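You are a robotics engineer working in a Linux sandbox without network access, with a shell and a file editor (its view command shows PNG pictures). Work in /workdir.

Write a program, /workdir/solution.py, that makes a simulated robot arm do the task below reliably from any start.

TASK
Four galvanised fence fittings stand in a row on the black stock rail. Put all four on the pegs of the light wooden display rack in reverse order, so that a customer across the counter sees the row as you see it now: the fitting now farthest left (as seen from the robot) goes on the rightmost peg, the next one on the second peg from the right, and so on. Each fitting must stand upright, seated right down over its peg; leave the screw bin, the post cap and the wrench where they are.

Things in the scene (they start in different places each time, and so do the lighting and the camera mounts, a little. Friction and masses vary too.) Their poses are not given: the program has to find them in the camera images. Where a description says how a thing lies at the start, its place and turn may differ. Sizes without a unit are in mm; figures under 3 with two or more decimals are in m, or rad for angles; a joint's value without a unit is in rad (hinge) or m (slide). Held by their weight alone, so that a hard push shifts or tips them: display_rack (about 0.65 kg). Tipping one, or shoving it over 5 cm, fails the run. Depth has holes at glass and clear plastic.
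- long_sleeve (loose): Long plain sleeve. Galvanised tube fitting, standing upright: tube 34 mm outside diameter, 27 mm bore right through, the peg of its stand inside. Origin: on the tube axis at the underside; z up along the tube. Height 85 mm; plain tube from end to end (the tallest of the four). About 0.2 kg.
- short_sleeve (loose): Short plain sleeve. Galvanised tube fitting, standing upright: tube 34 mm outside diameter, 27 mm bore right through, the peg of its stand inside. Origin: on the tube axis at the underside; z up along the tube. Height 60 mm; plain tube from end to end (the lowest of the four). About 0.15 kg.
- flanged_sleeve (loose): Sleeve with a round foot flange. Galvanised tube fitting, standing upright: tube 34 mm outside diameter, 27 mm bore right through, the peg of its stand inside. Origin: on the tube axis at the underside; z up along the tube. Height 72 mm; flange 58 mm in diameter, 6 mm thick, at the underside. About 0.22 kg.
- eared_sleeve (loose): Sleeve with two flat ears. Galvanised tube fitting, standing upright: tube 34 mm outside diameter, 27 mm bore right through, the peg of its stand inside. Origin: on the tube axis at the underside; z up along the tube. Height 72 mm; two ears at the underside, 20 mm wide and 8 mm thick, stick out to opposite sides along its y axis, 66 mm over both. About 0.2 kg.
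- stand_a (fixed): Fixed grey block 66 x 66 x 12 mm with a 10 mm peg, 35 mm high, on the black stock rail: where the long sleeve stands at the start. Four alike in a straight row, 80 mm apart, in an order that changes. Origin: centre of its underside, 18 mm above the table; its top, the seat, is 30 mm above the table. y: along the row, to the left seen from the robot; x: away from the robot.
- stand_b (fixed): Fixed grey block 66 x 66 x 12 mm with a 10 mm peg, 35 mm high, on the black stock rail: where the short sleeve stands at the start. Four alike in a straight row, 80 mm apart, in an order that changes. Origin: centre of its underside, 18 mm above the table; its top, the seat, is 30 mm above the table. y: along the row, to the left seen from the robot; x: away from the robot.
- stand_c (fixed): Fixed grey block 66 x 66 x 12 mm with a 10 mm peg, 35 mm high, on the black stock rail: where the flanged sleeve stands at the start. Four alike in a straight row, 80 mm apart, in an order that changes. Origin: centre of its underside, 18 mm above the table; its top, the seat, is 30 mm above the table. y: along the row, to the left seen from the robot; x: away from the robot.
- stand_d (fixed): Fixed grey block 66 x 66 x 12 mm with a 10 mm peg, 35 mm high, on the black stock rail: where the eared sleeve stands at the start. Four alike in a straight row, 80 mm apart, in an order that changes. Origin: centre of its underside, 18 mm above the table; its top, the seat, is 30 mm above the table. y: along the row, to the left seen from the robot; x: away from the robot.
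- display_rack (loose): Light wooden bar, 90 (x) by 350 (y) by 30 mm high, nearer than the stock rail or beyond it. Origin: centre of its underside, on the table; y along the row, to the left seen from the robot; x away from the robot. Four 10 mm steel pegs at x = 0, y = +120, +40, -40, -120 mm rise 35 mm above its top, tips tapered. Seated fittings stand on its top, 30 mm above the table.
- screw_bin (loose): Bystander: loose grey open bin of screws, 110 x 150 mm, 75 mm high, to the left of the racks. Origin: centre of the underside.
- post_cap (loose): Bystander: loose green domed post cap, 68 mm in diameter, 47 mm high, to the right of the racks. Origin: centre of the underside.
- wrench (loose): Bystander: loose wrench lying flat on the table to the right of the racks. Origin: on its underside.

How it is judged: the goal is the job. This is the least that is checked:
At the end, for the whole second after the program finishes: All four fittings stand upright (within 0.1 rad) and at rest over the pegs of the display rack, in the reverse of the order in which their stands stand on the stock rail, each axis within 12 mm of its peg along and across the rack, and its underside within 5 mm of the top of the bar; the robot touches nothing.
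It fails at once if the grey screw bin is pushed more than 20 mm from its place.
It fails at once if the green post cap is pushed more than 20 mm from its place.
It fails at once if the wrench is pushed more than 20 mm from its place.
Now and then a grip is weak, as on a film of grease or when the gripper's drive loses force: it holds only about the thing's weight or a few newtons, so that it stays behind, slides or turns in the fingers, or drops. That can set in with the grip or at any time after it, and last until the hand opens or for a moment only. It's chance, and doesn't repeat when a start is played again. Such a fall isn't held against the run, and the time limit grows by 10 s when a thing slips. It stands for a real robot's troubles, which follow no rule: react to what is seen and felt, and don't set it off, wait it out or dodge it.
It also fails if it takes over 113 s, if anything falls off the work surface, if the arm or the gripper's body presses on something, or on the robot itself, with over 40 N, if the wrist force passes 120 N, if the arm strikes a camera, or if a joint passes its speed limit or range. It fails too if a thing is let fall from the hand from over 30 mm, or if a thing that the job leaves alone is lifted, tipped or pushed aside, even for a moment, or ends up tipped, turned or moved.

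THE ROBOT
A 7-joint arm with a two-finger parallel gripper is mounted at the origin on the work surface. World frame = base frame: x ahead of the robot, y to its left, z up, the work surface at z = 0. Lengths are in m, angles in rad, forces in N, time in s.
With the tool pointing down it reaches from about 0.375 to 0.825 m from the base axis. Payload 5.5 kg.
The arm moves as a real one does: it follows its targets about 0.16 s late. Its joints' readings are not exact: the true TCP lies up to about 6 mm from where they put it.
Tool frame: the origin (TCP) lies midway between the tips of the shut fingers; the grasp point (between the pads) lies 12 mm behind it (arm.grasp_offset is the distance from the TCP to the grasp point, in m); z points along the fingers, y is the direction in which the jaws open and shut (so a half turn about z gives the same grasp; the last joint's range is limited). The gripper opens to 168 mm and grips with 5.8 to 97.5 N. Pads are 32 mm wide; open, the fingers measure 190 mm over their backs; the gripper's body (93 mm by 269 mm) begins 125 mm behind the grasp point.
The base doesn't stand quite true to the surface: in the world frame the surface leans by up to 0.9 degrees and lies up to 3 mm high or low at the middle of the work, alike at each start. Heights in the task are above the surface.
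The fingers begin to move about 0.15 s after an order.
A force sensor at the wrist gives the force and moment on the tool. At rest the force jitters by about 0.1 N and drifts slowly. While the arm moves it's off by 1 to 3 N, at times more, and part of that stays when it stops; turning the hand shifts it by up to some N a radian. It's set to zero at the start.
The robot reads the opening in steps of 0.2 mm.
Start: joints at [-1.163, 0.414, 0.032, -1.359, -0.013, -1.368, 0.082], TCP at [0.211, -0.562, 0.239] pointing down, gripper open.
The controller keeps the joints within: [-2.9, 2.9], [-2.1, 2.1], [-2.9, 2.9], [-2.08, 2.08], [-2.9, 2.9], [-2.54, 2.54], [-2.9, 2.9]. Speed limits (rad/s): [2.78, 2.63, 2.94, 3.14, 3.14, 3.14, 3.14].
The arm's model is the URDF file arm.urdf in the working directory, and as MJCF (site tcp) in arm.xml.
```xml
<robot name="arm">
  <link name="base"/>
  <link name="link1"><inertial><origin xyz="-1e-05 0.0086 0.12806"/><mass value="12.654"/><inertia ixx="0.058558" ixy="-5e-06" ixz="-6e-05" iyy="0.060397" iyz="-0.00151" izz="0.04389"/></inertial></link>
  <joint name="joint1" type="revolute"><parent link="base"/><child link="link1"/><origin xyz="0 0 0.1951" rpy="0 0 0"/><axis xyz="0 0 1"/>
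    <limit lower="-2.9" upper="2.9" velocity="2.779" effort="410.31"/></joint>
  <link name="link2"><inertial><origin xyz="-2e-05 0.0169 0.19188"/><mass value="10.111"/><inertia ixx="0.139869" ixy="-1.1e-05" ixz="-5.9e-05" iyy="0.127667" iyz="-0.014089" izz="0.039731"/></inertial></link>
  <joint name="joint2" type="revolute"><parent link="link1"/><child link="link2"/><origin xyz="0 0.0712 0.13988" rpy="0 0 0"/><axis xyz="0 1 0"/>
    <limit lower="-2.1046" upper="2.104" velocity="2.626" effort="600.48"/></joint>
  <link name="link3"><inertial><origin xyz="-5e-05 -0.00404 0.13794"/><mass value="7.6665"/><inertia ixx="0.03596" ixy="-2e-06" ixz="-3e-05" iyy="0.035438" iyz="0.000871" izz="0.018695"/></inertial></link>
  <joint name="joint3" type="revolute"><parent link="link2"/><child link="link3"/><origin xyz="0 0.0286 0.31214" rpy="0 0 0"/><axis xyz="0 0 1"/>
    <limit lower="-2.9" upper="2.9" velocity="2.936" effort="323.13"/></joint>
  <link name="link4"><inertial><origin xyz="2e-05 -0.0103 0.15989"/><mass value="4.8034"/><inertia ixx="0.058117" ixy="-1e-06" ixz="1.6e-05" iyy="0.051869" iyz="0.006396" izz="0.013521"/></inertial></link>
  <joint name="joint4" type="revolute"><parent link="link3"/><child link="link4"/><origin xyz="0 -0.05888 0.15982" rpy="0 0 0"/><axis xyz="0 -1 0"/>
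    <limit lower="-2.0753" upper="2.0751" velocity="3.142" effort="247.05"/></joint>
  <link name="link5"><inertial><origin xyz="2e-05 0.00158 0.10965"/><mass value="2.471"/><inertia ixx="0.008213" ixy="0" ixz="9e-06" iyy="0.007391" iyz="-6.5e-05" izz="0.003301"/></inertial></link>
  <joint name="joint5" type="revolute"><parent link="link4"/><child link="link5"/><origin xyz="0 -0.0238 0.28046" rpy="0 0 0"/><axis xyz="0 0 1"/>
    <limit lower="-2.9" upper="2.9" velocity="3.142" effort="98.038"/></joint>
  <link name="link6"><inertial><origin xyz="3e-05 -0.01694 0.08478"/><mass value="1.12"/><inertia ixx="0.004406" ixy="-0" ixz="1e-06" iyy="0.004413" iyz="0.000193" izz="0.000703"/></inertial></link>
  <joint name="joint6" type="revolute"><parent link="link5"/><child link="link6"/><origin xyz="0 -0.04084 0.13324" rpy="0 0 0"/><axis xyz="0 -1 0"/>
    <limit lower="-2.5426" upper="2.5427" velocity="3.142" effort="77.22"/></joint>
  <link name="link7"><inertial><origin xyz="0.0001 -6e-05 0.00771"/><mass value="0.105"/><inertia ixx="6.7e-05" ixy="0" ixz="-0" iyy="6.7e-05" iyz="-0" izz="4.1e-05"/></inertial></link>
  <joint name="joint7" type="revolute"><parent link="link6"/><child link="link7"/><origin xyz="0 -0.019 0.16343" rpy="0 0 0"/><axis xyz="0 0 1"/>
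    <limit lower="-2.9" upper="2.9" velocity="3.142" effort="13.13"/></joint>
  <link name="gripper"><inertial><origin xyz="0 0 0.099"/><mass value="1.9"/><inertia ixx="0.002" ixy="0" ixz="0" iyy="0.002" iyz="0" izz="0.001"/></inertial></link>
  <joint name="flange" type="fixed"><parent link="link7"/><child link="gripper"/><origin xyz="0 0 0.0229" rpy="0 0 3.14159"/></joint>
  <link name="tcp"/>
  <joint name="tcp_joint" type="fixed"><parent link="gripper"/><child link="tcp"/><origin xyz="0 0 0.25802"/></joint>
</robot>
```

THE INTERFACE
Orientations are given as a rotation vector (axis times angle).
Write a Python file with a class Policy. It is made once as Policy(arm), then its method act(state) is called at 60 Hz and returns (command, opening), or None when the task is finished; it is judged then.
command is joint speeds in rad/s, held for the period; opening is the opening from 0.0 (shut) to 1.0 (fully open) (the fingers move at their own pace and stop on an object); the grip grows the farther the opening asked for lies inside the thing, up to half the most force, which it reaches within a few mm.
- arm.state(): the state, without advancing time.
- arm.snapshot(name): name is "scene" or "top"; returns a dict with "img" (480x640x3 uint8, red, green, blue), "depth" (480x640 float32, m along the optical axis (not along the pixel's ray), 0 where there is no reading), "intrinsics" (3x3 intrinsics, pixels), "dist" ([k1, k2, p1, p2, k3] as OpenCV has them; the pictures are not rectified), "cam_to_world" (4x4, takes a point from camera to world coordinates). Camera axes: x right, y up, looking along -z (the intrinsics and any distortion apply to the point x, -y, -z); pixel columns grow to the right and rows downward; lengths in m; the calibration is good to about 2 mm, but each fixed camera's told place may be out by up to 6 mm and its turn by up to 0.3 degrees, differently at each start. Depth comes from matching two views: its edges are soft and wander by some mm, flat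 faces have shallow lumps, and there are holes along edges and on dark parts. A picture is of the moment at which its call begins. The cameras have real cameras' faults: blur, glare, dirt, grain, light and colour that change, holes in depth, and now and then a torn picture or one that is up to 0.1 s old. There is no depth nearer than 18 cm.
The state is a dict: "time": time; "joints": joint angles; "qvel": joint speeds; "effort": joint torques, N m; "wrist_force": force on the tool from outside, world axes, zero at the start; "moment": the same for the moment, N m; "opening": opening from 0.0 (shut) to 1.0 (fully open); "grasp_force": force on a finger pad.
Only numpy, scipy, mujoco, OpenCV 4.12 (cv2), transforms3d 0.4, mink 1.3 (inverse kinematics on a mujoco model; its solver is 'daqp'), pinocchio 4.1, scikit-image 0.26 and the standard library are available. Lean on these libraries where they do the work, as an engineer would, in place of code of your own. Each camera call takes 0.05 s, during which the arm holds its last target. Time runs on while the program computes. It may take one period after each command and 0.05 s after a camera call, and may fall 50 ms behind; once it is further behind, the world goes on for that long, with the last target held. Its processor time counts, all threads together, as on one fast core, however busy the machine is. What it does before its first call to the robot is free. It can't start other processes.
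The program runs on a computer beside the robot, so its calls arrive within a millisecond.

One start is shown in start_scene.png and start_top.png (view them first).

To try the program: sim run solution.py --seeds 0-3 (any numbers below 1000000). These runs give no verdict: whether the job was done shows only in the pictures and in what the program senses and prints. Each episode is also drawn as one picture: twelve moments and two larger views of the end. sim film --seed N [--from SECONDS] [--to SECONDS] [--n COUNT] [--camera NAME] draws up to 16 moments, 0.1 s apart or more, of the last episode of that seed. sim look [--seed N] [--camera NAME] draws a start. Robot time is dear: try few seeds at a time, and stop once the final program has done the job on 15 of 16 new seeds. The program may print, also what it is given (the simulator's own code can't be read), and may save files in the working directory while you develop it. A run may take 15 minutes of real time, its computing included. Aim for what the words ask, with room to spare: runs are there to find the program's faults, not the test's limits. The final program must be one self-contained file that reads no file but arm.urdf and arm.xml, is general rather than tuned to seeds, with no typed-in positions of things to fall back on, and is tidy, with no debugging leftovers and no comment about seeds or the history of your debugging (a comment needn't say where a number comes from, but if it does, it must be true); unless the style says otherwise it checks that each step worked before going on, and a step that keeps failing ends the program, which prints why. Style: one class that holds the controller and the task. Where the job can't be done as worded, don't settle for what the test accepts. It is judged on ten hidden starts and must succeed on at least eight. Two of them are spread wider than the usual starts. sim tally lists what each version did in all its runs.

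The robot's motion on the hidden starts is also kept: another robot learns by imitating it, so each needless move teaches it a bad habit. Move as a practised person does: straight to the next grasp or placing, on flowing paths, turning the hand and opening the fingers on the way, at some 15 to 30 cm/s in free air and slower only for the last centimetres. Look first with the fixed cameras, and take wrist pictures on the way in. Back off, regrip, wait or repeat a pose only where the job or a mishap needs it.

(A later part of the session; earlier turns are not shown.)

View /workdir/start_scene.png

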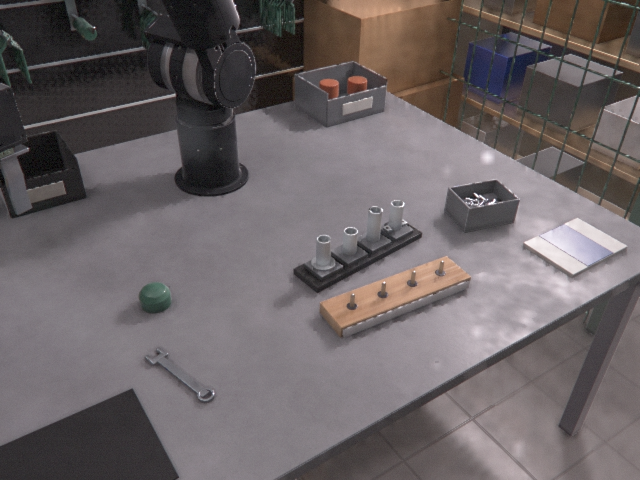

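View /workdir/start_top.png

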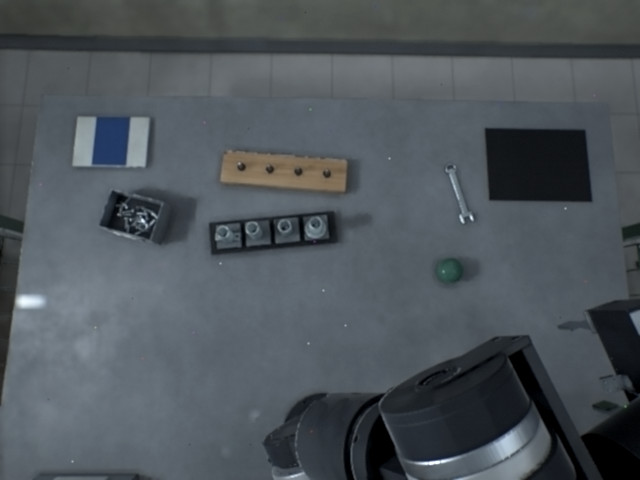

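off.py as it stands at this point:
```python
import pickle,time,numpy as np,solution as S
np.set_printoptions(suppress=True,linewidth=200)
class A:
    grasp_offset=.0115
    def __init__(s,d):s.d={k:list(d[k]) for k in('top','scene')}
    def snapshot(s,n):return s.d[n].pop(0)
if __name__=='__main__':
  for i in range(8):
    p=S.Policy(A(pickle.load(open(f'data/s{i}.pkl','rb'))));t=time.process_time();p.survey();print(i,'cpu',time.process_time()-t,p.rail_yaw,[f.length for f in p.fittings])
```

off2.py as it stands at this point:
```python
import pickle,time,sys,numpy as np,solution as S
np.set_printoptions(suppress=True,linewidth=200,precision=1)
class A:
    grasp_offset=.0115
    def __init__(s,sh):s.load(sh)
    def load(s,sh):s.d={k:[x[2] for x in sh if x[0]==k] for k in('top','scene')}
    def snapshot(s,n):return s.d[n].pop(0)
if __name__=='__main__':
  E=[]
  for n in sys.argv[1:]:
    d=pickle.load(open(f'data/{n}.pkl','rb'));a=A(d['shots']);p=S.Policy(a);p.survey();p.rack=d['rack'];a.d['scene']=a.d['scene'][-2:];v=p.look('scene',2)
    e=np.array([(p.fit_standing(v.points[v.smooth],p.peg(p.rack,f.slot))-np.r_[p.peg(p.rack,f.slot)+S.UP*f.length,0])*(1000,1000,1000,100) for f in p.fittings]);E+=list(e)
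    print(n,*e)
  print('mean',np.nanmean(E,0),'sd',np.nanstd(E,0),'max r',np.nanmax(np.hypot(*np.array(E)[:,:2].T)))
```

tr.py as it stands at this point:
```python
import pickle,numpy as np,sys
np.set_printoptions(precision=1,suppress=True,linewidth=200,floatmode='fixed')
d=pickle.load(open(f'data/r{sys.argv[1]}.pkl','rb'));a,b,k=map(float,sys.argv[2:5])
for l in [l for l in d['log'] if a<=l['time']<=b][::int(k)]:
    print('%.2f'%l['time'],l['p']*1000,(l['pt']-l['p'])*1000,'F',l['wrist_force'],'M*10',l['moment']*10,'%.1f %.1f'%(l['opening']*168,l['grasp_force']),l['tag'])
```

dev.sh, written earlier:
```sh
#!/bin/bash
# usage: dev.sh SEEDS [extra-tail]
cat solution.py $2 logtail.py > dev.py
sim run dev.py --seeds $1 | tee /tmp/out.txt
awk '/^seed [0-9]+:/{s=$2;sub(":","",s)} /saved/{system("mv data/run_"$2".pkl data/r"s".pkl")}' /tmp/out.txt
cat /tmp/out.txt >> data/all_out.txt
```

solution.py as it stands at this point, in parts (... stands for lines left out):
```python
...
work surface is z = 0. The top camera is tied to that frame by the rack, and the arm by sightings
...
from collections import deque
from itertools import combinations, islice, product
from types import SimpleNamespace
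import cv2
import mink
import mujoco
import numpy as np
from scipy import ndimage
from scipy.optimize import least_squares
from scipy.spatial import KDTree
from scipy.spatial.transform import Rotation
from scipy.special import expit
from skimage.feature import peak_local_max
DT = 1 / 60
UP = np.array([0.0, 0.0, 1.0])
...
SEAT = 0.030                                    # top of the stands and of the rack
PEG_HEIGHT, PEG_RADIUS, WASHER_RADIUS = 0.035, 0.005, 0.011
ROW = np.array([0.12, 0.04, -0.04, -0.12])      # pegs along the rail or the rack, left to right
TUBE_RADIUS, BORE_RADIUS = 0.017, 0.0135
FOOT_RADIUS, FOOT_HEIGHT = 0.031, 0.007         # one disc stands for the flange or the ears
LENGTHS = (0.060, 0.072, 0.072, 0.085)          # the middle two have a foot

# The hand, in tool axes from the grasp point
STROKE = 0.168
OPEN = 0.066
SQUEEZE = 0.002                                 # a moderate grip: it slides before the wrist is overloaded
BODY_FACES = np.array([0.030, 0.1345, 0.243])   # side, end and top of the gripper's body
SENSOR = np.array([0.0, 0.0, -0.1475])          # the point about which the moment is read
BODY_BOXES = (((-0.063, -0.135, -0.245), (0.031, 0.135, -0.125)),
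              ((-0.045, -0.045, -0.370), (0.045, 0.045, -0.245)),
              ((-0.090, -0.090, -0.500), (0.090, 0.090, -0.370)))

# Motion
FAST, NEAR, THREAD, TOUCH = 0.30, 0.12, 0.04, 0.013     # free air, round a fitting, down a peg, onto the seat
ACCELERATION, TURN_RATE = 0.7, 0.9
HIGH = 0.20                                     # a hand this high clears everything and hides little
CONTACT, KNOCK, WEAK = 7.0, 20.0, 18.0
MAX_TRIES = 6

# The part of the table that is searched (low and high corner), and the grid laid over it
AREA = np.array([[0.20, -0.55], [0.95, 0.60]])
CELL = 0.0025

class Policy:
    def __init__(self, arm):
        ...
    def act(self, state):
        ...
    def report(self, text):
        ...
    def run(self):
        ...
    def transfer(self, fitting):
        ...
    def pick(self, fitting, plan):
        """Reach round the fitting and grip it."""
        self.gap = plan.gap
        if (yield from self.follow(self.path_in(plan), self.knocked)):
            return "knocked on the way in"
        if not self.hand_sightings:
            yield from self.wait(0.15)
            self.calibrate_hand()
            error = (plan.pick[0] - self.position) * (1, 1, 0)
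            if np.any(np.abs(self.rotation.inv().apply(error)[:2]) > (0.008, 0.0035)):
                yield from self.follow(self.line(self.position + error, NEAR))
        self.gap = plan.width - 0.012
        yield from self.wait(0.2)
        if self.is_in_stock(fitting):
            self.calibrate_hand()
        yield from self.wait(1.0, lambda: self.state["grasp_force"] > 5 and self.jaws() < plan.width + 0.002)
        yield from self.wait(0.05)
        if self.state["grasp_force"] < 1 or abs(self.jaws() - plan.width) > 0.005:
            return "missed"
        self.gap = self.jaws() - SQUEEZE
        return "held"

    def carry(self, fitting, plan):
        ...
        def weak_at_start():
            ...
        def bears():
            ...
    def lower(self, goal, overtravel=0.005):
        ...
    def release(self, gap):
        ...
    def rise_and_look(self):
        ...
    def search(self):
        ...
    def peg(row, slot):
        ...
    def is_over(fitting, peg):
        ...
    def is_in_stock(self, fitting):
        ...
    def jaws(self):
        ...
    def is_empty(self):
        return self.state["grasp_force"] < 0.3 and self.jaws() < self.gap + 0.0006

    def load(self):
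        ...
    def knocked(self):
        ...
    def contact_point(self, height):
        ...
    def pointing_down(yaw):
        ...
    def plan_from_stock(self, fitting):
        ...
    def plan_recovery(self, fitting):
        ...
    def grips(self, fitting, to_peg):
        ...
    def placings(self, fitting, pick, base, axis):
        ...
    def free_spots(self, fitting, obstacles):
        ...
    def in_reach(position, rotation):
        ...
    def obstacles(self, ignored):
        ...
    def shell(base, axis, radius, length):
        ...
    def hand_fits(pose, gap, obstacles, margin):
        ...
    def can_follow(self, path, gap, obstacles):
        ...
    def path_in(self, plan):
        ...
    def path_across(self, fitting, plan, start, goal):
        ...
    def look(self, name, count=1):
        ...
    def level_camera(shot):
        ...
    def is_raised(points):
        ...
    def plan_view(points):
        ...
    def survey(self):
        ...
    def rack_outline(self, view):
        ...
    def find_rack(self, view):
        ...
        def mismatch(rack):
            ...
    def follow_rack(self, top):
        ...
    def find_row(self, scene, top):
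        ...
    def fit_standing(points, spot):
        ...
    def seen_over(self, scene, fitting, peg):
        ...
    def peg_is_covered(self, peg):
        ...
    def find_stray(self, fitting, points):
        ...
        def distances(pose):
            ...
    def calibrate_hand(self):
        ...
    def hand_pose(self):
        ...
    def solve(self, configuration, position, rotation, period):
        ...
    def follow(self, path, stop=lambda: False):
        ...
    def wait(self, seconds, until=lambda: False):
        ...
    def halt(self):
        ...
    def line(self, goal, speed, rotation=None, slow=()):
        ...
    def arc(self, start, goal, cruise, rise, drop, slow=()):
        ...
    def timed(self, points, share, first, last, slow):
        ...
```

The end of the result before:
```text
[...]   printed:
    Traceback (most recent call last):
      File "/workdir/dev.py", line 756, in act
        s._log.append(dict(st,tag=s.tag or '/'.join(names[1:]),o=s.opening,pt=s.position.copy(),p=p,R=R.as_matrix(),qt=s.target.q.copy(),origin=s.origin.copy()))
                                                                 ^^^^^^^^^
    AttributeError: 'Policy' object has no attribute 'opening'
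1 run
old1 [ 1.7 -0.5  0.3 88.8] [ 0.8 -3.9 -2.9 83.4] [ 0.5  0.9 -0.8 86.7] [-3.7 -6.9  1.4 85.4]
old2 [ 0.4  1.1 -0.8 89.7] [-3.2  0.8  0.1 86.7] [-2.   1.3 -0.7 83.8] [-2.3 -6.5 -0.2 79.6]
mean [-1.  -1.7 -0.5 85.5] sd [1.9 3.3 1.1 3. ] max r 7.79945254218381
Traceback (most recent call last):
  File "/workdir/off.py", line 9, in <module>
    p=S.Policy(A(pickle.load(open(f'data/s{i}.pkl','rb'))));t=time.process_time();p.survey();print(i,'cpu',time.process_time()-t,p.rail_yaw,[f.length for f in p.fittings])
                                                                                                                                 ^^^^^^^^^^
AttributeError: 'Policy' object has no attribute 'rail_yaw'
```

```bash
cd /workdir; sed -i 's/o=s.opening/o=s.gap/' logtail.py; sed -i 's/p.rail_yaw/p.rack.round(4),p.rail.round(3)/' off.py; OMP_NUM_THREADS=1 python off.py; ./dev.sh 4 t_grip.py
```

```text
0 cpu 0.31415105000000004 [0.6902 0.1421 0.09  ] [ 0.492  0.079 -0.208] [0.085, 0.072, 0.06, 0.072]
1 cpu 0.30956530999999987 [ 0.4872  0.1205 -0.0366] [0.679 0.067 0.179] [0.06, 0.085, 0.072, 0.072]
2 cpu 0.30296551000000016 [ 0.6395  0.0252 -0.1762] [ 0.434 -0.016 -0.172] [0.072, 0.085, 0.072, 0.06]
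3 cpu 0.29637869000000006 [ 0.5012  0.0327 -0.1338] [0.696 0.053 0.022] [0.085, 0.072, 0.06, 0.072]
4 cpu 0.30157513 [ 0.6214  0.0779 -0.1318] [ 0.437  0.094 -0.165] [0.072, 0.072, 0.06, 0.085]
5 cpu 0.3120019300000001 [ 0.4533 -0.0395 -0.182 ] [ 0.625 -0.082 -0.076] [0.072, 0.072, 0.06, 0.085]
6 cpu 0.32035100000000005 [ 0.6777  0.0989 -0.0633] [ 0.467  0.071 -0.029] [0.085, 0.06, 0.072, 0.072]
7 cpu 0.32302731000000007 [0.4898 0.0851 0.13  ] [ 0.675  0.082 -0.11 ] [0.06, 0.072, 0.085, 0.072]
seed 4: ran (11.13 s, 0.2 s of it while the program computed)
  peaks (forces smoothed over 0.04 s; joint_speed as a share of its limit): {'wrist_N': 12.47, 'joint_speed': 0.35}
  printed:
    6 33.6 48.7
    4 33.6 48.7
    3 33.6 48.7
    2.5 33.6 48.7
    2 33.6 48.7
    1.5 33.6 48.7
    1 33.8 46.9
    0.5 34.0 33.1
    1 33.8 46.9
    1.5 33.6 48.7
    2 33.6 48.7
    2.5 33.6 48.7
    3 33.6 48.7
    4 33.6 48.7
      9.8 s  giving up: grip probe done
    saved 2a6b0f
seed 4 drawn, picture: /workdir/pics/film_15_4.png
1 run
```

```bash
cd /workdir; python - <<'E'
s=open('solution.py').read()
def rep(a,b):
    global s
    assert s.count(a)==1,a
    s=s.replace(a,b)
rep("SQUEEZE = 0.002                                 # a moderate grip: it slides before the wrist is overloaded","SQUEEZE = 0.012                                 # how far inside a fitting the fingers are sent")
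rep("self.gap = plan.width - 0.012","self.gap = plan.width - SQUEEZE")
rep("        self.gap = self.jaws() - SQUEEZE\n","")
rep('return self.state["grasp_force"] < 0.3 and self.jaws() < self.gap + 0.0006','return self.jaws() < self.gap + SQUEEZE / 2')
rep("7.0, 20.0, 18.0","7.0, 20.0, 25.0")
rep("0.30, 0.12, 0.04, 0.013","0.30, 0.12, 0.03, 0.013")
open('solution.py','w').write(s)
E
cat > t_block.py <<'E'

_P0=Policy
class Policy(_P0):
    """fault injection: aim 14 mm beside each peg"""
    k=0
    def plan_from_stock(s,f):
        p=super().plan_from_stock(f);a=s.k*1.9+.4;s.k+=1
        o=.014*np.array([np.cos(a),np.sin(a),0]);p.base=p.base+o;print('offset',o.round(3));return p
    def contact_point(s,h):
        c=super().contact_point(h);print('contact',(c-s.position).round(3),s.load().round(1));return c
E
cat > t_drop.py <<'E'

_P0=Policy
class Policy(_P0):
    """fault injection: let go part-way through the first carry of some fittings"""
    n=0;drop=None;until=-1
    def path_across(s,f,plan,start,goal):
        path=super().path_across(f,plan,start,goal)
        if plan.routine and f.tries==1:
            if s.n==0: s.rng=np.random.default_rng(int(s.arm.shots[0][2]['cam_to_world'][0,3]*1e6));s.skip=s.rng.integers(4)
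            if s.n!=s.skip: s.drop=(start[0][:2].copy(),s.rng.uniform(.08,.97)*np.linalg.norm((goal-start[0])[:2]),f)
            s.n+=1
        return path
    def is_empty(s): return super().is_empty() or 0<s.until-s.state['time']<.2
    def act(s,st):
        r=super().act(st)
        if s.drop and np.linalg.norm(s.position[:2]-s.drop[0])>s.drop[1]:
            print('DROP',round(st['time'],1),s.drop[2].length,s.position.round(3));s.drop=None;s.until=st['time']+.45
        if r is not None and st['time']<s.until: r=(r[0],max(r[1],.036/STROKE))
        return r
E
./dev.sh 5 t_block.py; ./dev.sh 6-7 t_drop.py
```

```text
seed 5: ran (38.43 s, 0.57 s of it while the program computed)
  peaks (forces smoothed over 0.04 s; joint_speed as a share of its limit): {'wrist_N': 50.52, 'joint_speed': 0.36}
  printed:
    offset [0.013 0.005 0.   ]
      7.8 s  fitting 4: seated
    offset [-0.009  0.01   0.   ]
    contact [-0.001  0.008 -0.044] [-1.8  6.1 39.8  1.5  0.4  0. ]
     12.8 s  fitting 1: caught 33 mm above its seat
    contact [ 0.001  0.007 -0.044] [-3.7 12.1 60.   2.7  0.6  0. ]
     14.2 s  fitting 1: caught 33 mm above its seat
    contact [ 0.01   0.007 -0.043] [ 1.7  9.  36.9  1.9 -0.7  0.1]
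     15.6 s  fitting 1: caught 33 mm above its seat
     18.2 s  fitting 1: seated
    offset [-0.007 -0.012  0.   ]
    contact [-0.003 -0.007 -0.038] [-1.9 -5.8 35.7 -1.3  0.5 -0. ]
     22.9 s  fitting 3: caught 33 mm above its seat
     25.5 s  fitting 3: seated
    offset [ 0.014 -0.003  0.   ]
    contact [-0.223  0.012 -0.043] [-2.4  0.2  1.7  0.   0.8  0. ]
     30.1 s  fitting 2: caught 33 mm above its seat
     32.3 s  fitting 2: seated
     36.5 s  the rack has shifted by [ 0.004  0.002 -0.016]
     36.5 s  fitting 1: found at [ 0.45  -0.103  0.069], axis [ 0.82 -0.57  0.  ]
     36.5 s  fitting 2: found at [ 0.45  -0.019  0.085], axis [-0. -0. -1.]
     36.5 s  giving up: fitting 3 is nowhere to be seen
    saved 828219
seed 5 drawn, picture: /workdir/pics/film_16_5.png
1 run
seed 6: stopped at 89.30 s: the force at the wrist passed 120 N (89.3 s, 1.73 s of it while the program computed)
  peaks (forces smoothed over 0.04 s; joint_speed as a share of its limit): {'wrist_N': 122.65, 'joint_speed': 0.39}
  printed:
      8.3 s  fitting 4: seated
    DROP 12.2 0.085 [0.577 0.079 0.171]
     12.4 s  fitting 1: slipped out
     16.5 s  fitting 1: found at [0.579 0.03  0.018], axis [-0.71 -0.7  -0.02]
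     26.4 s  fitting 1: laid down
     30.8 s  fitting 1: found at [ 0.646 -0.174  0.015], axis [-0.36 -0.93  0.01]
     41.2 s  fitting 1: seated
    DROP 47.4 0.072 [0.514 0.054 0.147]
     47.7 s  fitting 3: slipped out
     52.0 s  fitting 3: found at [0.584 0.104 0.015], axis [-0.95  0.08  0.3 ]
     61.8 s  fitting 3: laid down
     66.6 s  fitting 3: found at [0.61  0.297 0.016], axis [-0.41  0.91 -0.  ]
     77.0 s  fitting 3: laid down
     82.3 s  fitting 3: found at [0.609 0.3   0.016], axis [-0.48  0.88 -0.01]
     89.0 s  fitting 3: weak grip, put back
seed 7: stopped at 90.11 s: the program stopped with an error, or used up its computing time (90.11 s, 1.74 s of it while the program computed)
  peaks (forces smoothed over 0.04 s; joint_speed as a share of its limit): {'wrist_N': 36.13, 'joint_speed': 0.32}
  printed:
    Traceback (most recent call last):
      File "/workdir/dev.py", line 765, in act
        _pk.dump(dict(log=s._log,shots=s.arm.shots,rack=getattr(s,'rack',None)),open(f'data/run_{h}.pkl','wb')); print('saved',h)
        ~~~~~~~~^^^^^^^^^^^^^^^^^^^^^^^^^^^^^^^^^^^^^^^^^^^^^^^^^^^^^^^^^^^^^^^^^^^^^^^^^^^^^^^^^^^^^^^^^^^^^^^
    OSError: [Errno 27] File too large
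      8.5 s  fitting 4: seated
    DROP 12.4 0.06 [0.59  0.075 0.171]
     12.7 s  fitting 1: slipped out
     16.6 s  fitting 1: found at [0.61  0.02  0.018], axis [-0.97  0.25 -0.04]
     26.4 s  fitting 1: laid down
     31.1 s  fitting 1: found at [0.601 0.237 0.017], axis [-0.47  0.88 -0.02]
     41.1 s  fitting 1: laid down
     45.8 s  fitting 1: found at [0.596 0.232 0.016], axis [-0.43  0.9   0.01]
     55.8 s  fitting 1: laid down
     60.5 s  fitting 1: found at [0.596 0.233 0.017], axis [-0.41  0.91 -0.03]
     70.4 s  fitting 1: laid down
     75.1 s  fitting 1: found at [0.596 0.235 0.016], axis [-0.43  0.9   0.02]
     85.1 s  fitting 1: laid down
     89.8 s  fitting 1: found at [0.598 0.231 0.017], axis [-0.44  0.9  -0.02]
     89.8 s  giving up: fitting 1 is not on its peg after 6 tries
seed 6 drawn, picture: /workdir/pics/film_18_6.png
seed 7 drawn, picture: /workdir/pics/film_18_7.png
2 run
sh: -c: line 1: syntax error near unexpected token `('
sh: -c: line 1: `mv data/run_print('saved',h).pkl data/r7.pkl'
```

View /workdir/pics/film_16_5.png

View /workdir/pics/film_18_6.png

```bash
cd /workdir; ls -la data; cat > o3.py <<'E'
from off2 import *
d=pickle.load(open('data/r5.pkl','rb'));a=A(d['shots']);p=S.Policy(a);p.survey();sh=a.d['scene']
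for k,n in((-5,2),(-3,3)):
    a.d['scene']=sh[k:];v=p.look('scene',n)
    print(*[(p.fit_standing(v.points[v.smooth],p.peg(p.rack,f.slot))-np.r_[p.peg(p.rack,f.slot)+S.UP*f.length,0])*(1000,1000,1000,100) for f in p.fittings])
E
python o3.py; python tr.py 5 12.5 13 1;python tr.py 5 29.75 30.3 1
```

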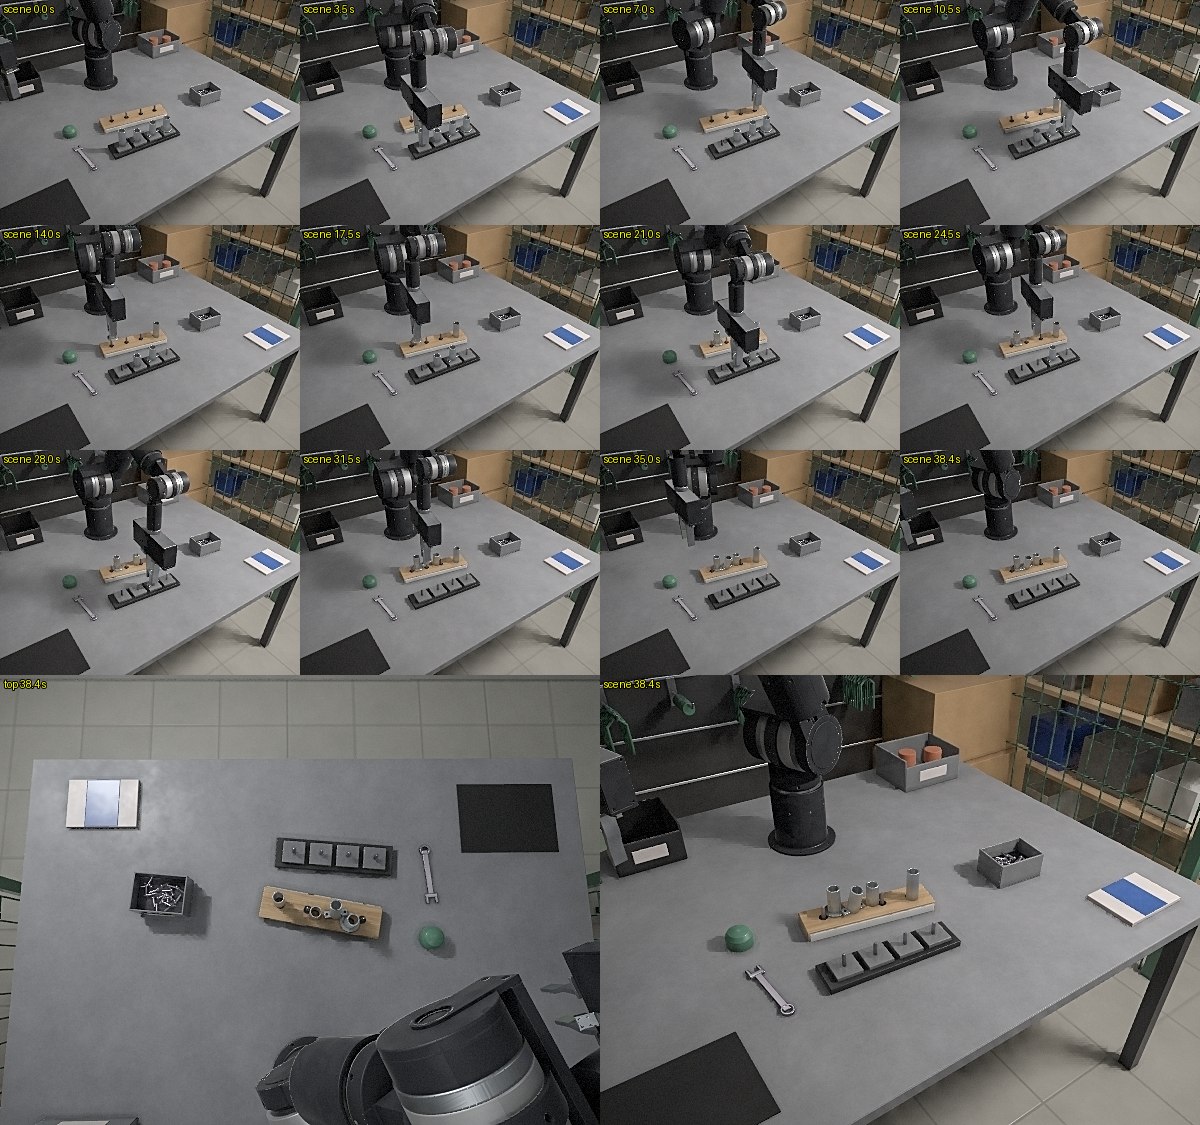

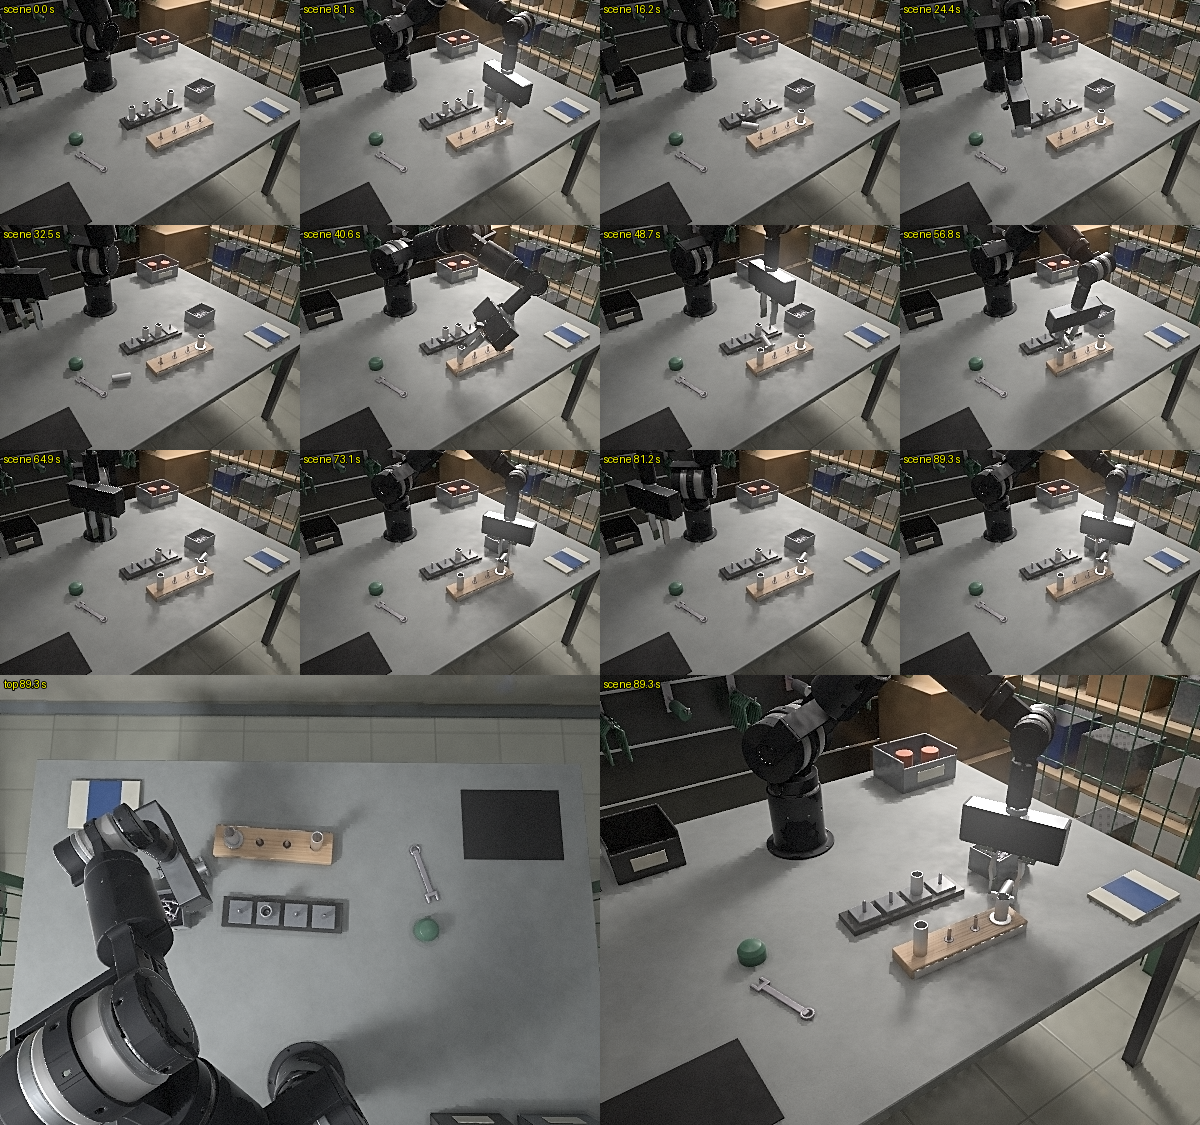

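```text
total 571788
drwxr-xr-x 2 agent agent     4096 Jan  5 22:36 .
drwxr-xr-x 4 agent agent     4096 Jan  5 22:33 ..
-rw-r--r-- 1 agent agent     8877 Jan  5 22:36 all_out.txt
-rw-r--r-- 1 agent agent 37816743 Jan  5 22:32 old1.pkl
-rw-r--r-- 1 agent agent 37735953 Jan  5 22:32 old2.pkl
-rw-r--r-- 1 agent agent 52141362 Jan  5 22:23 probe.pkl
-rw-r--r-- 1 agent agent 28324457 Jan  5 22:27 r0.pkl
-rw-r--r-- 1 agent agent 37816743 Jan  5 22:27 r1.pkl
-rw-r--r-- 1 agent agent 37735953 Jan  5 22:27 r2.pkl
-rw-r--r-- 1 agent agent 32951783 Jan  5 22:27 r3.pkl
-rw-r--r-- 1 agent agent 17659556 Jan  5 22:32 r4.pkl
-rw-r--r-- 1 agent agent 64087803 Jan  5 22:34 r5.pkl
-rw-r--r-- 1 agent agent 67108864 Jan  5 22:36 run_e44f89.pkl
-rw-r--r-- 1 agent agent 21509157 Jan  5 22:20 s0.pkl
-rw-r--r-- 1 agent agent 21509157 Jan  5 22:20 s1.pkl
-rw-r--r-- 1 agent agent 21509157 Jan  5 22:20 s2.pkl
-rw-r--r-- 1 agent agent 21509157 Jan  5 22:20 s3.pkl
-rw-r--r-- 1 agent agent 21509157 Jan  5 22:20 s4.pkl
-rw-r--r-- 1 agent agent 21509157 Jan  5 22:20 s5.pkl
-rw-r--r-- 1 agent agent 21509157 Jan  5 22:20 s6.pkl
-rw-r--r-- 1 agent agent 21509157 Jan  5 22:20 s7.pkl
[-1.  38.   1.  90.6] [ 34.2 -18.5   1.6  65.5] [ -8.8 -15.7  -0.5  78.5] [11.6  1.3 -0.4 86.1]
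[-3.2 37.   0.3 88.8] [11.9 -1.2  1.3 84.9] [ -9.4 -16.5  -1.6  77.2] [12.4  0.8 -1.9 86.2]
12.51 [ 423.4 -149.1  119.4] [ -1.3   0.4 -10.3] F [ 0.7 -0.5 -3.1] M*10 [-0.2 -0.6 -0.1] 33.3 48.7 transfer/carry/follow
12.53 [ 423.3 -149.1  118.3] [-1.2  0.4 -9.7] F [ 0.8 -0.7 -3.3] M*10 [-0.2 -0.6 -0.1] 33.3 48.7 transfer/carry/follow
12.54 [ 423.2 -149.0  117.2] [-1.1  0.3 -9.2] F [ 0.9 -0.6 -3.3] M*10 [-0.1 -0.5 -0.1] 33.3 48.7 transfer/carry/follow
12.56 [ 423.2 -148.9  116.2] [-1.1  0.2 -8.7] F [ 0.6 -0.2 -3.3] M*10 [ 0.0 -0.5 -0.1] 33.3 48.7 transfer/carry/follow
12.57 [ 423.2 -148.8  115.4] [-1.1  0.1 -8.3] F [ 0.7 -0.2 -2.7] M*10 [ 0.1 -0.7 -0.1] 33.3 48.7 transfer/carry/follow
12.59 [ 423.2 -148.7  114.5] [-1.2  0.0 -8.0] F [ 1.0 -0.2 -2.7] M*10 [-0.0 -0.8 -0.2] 33.3 48.7 transfer/carry/follow
12.61 [ 423.2 -148.6  113.7] [-1.2 -0.1 -7.7] F [ 0.8  0.1 -2.7] M*10 [ 0.1 -0.9 -0.2] 33.3 48.7 transfer/carry/follow
12.62 [ 423.3 -148.5  113.0] [-1.2 -0.2 -7.5] F [ 1.1 -0.3 -2.6] M*10 [ 0.2 -1.0 -0.2] 33.3 48.7 transfer/carry/follow
12.64 [ 423.3 -148.4  112.3] [-1.3 -0.3 -7.3] F [ 1.2 -0.4 -2.7] M*10 [ 0.1 -1.1 -0.1] 33.3 48.7 transfer/carry/follow
12.66 [ 423.4 -148.3  111.7] [-1.3 -0.4 -7.1] F [ 1.3 -0.2 -2.6] M*10 [ 0.3 -0.8 -0.3] 33.3 48.7 transfer/carry/follow
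12.68 [ 423.4 -148.2  111.0] [-1.3 -0.5 -7.0] F [ 1.2 -0.1 -2.6] M*10 [ 0.2 -1.0 -0.1] 33.3 48.7 transfer/carry/follow
12.69 [ 423.4 -148.1  110.4] [-1.4 -0.6 -6.9] F [ 1.1  0.0 -2.6] M*10 [ 0.2 -1.0 -0.1] 33.3 48.7 transfer/carry/follow
12.71 [ 423.4 -148.1  109.8] [-1.4 -0.6 -6.8] F [ 0.8  0.2 -2.7] M*10 [ 0.1 -0.8 -0.3] 33.3 48.7 transfer/carry/follow
12.72 [ 423.4 -148.0  109.2] [-1.4 -0.7 -6.7] F [ 1.2  0.2 -1.0] M*10 [ 0.7 -0.9 -0.3] 33.3 48.7 transfer/carry/follow
12.74 [ 423.4 -148.0  108.7] [0.0 0.0 0.0] F [ 0.1  2.7 14.2] M*10 [6.0 1.3 0.0] 33.3 48.7 transfer/carry/wait/follow
12.76 [ 423.4 -148.0  108.2] [-0.0 -0.0  0.5] F [-1.0  5.4 27.9] M*10 [12.9  3.6  0.1] 33.3 48.8 transfer/carry/wait/follow
12.78 [ 423.4 -148.0  107.9] [-0.0  0.0  0.8] F [-2.3  6.8 37.3] M*10 [17.7  6.3 -0.0] 33.3 48.8 transfer/carry/wait/follow
12.79 [ 423.5 -148.0  107.6] [-0.0  0.0  1.1] F [-2.1  7.1 39.1] M*10 [17.8  5.1  0.0] 33.3 48.8 transfer/carry/wait/follow
12.81 [ 423.5 -148.0  107.5] [-0.0 -0.0  1.2] F [-1.0  6.0 37.1] M*10 [14.8  2.8 -0.1] 33.3 48.8 transfer/carry/follow
12.93 [ 423.6 -147.9  107.4] [-0.2 -0.1  1.3] F [-3.4  3.8 31.3] M*10 [ 7.9 10.4 -0.4] 33.3 48.7 transfer/carry/follow
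12.94 [ 423.6 -147.9  107.4] [-0.2 -0.1  1.4] F [-4.0  3.6 30.4] M*10 [ 7.6 12.2 -0.5] 33.3 48.7 transfer/carry/follow
12.96 [ 423.7 -147.9  107.5] [-0.3 -0.1  1.4] F [-4.4  3.2 29.4] M*10 [ 7.0 13.3 -0.6] 33.3 48.7 transfer/carry/follow
12.97 [ 423.7 -147.9  107.5] [-0.3 -0.1  1.5] F [-3.4  2.9 27.6] M*10 [ 5.9 10.7 -0.3] 33.3 48.7 transfer/carry/follow
12.99 [ 423.7 -147.9  107.5] [-0.3 -0.1  1.7] F [-3.2  2.7 26.7] M*10 [ 5.4  9.7 -0.4] 33.3 48.7 transfer/carry/follow
29.76 [462.3 -81.7 120.4] [ -2.5  -0.6 -11.1] F [ 0.4 -0.0 -2.4] M*10 [ 0.0 -0.5 -0.2] 33.8 48.7 transfer/carry/follow
29.77 [462.1 -81.8 119.3] [ -2.3  -0.4 -10.5] F [ 0.4  0.1 -2.5] M*10 [ 0.2 -0.7 -0.1] 33.8 48.7 transfer/carry/follow
29.79 [461.9 -82.0 118.2] [-2.2 -0.2 -9.8] F [ 0.7  0.2 -2.3] M*10 [ 0.1 -0.7 -0.1] 33.8 48.7 transfer/carry/follow
29.81 [461.8 -82.2 117.1] [-2.0 -0.0 -9.3] F [ 0.5  0.0 -2.5] M*10 [ 0.1 -0.8 -0.2] 33.8 48.7 transfer/carry/follow
29.82 [461.6 -82.4 116.1] [-1.8  0.1 -8.8] F [ 0.6 -0.2 -2.2] M*10 [ 0.2 -0.7 -0.1] 33.8 48.7 transfer/carry/follow
29.84 [461.4 -82.6 115.1] [-1.6  0.3 -8.3] F [ 0.7 -0.4 -2.0] M*10 [ 0.2 -0.8 -0.1] 33.8 48.7 transfer/carry/follow
29.86 [461.2 -82.7 114.2] [-1.5  0.5 -7.9] F [ 0.9 -0.3 -2.2] M*10 [-0.0 -0.8 -0.3] 33.8 48.7 transfer/carry/follow
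29.88 [461.1 -82.9 113.3] [-1.3  0.6 -7.5] F [ 0.5 -0.4 -2.2] M*10 [-0.4 -0.8 -0.2] 33.8 48.7 transfer/carry/follow
29.89 [460.9 -83.0 112.5] [-1.1  0.7 -7.2] F [ 0.6 -0.6 -2.0] M*10 [-0.1 -0.7 -0.2] 33.8 48.7 transfer/carry/follow
29.91 [460.8 -83.0 111.7] [-1.0  0.8 -6.9] F [ 0.7 -0.7 -1.5] M*10 [-0.2 -0.8 -0.2] 33.8 48.7 transfer/carry/follow
29.93 [460.7 -83.1 111.0] [-0.9  0.8 -6.7] F [ 0.6 -0.7 -1.7] M*10 [-0.3 -0.7 -0.0] 33.8 48.7 transfer/carry/follow
29.94 [460.6 -83.0 110.3] [-0.8  0.8 -6.5] F [ 0.9 -0.4 -1.7] M*10 [-0.1 -0.7 -0.2] 33.8 48.7 transfer/carry/follow
29.96 [460.5 -83.0 109.6] [-0.7  0.7 -6.3] F [ 1.5 -0.2 -2.0] M*10 [-0.1 -0.9 -0.2] 33.8 48.7 transfer/carry/follow
29.98 [460.5 -82.9 109.0] [-0.7  0.7 -6.2] F [ 1.3 -0.4  2.4] M*10 [-0.7 -0.8 -0.1] 33.8 48.7 transfer/carry/follow
29.99 [460.5 -82.8 108.4] [0.0 0.0 0.0] F [ 1.4 -0.7 10.1] M*10 [-1.8  0.2 -0.1] 33.8 48.7 transfer/carry/wait/follow
30.01 [460.6 -82.8 107.9] [-0.1 -0.1  0.5] F [ 0.9 -1.1 18.3] M*10 [-2.4  3.4 -0.1] 33.8 48.7 transfer/carry/wait/follow
30.02 [460.3 -82.6 107.4] [ 0.2 -0.2  1.0] F [-4.6 -0.9  0.9] M*10 [-1.9 15.1  0.1] 33.8 48.7 transfer/carry/wait/follow
30.04 [460.1 -82.5 106.9] [ 0.5 -0.3  1.5] F [-0.5 -0.6 -0.2] M*10 [-0.9  6.1 -0.1] 33.8 48.7 transfer/carry/wait/follow
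30.06 [459.7 -82.5 106.5] [ 0.8 -0.4  1.9] F [-1.8 -0.1 -0.3] M*10 [-0.0  7.6  0.1] 33.8 48.7 transfer/carry/follow
30.18 [459.6 -82.4 106.2] [ 0.9 -0.5  2.3] F [-2.2 -0.2  0.6] M*10 [-0.3 10.3 -0.0] 33.8 48.7 transfer/carry/follow
30.19 [459.6 -82.4 106.2] [ 0.9 -0.4  2.3] F [-2.4 -0.1  0.6] M*10 [-0.2 10.6 -0.2] 33.8 48.7 transfer/carry/follow
30.21 [459.6 -82.4 106.2] [ 0.9 -0.4  2.4] F [-2.5 -0.1  0.8] M*10 [-0.1 10.9 -0.2] 33.8 48.7 transfer/carry/follow
30.23 [459.6 -82.4 106.2] [ 0.9 -0.4  2.6] F [-2.6 -0.0  0.9] M*10 [ 0.0 11.0 -0.1] 33.8 48.7 transfer/carry/follow
30.24 [459.6 -82.4 106.2] [ 0.9 -0.4  2.8] F [-2.7 -0.2  0.9] M*10 [ 0.1 11.5 -0.0] 33.8 48.7 transfer/carry/follow
30.26 [459.6 -82.4 106.2] [ 0.9 -0.4  3.0] F [-2.8  0.1  1.0] M*10 [ 0.4 11.6 -0.2] 33.8 48.7 transfer/carry/follow
30.27 [459.6 -82.4 106.2] [ 0.9 -0.4  3.4] F [-2.3  0.3  0.8] M*10 [ 0.9 10.7 -0.1] 33.8 48.7 transfer/carry/follow
30.29 [459.6 -82.5 106.2] [ 0.9 -0.4  3.8] F [-1.6  0.4  0.7] M*10 [ 1.0  8.1 -0.1] 33.8 48.7 transfer/carry/follow
```

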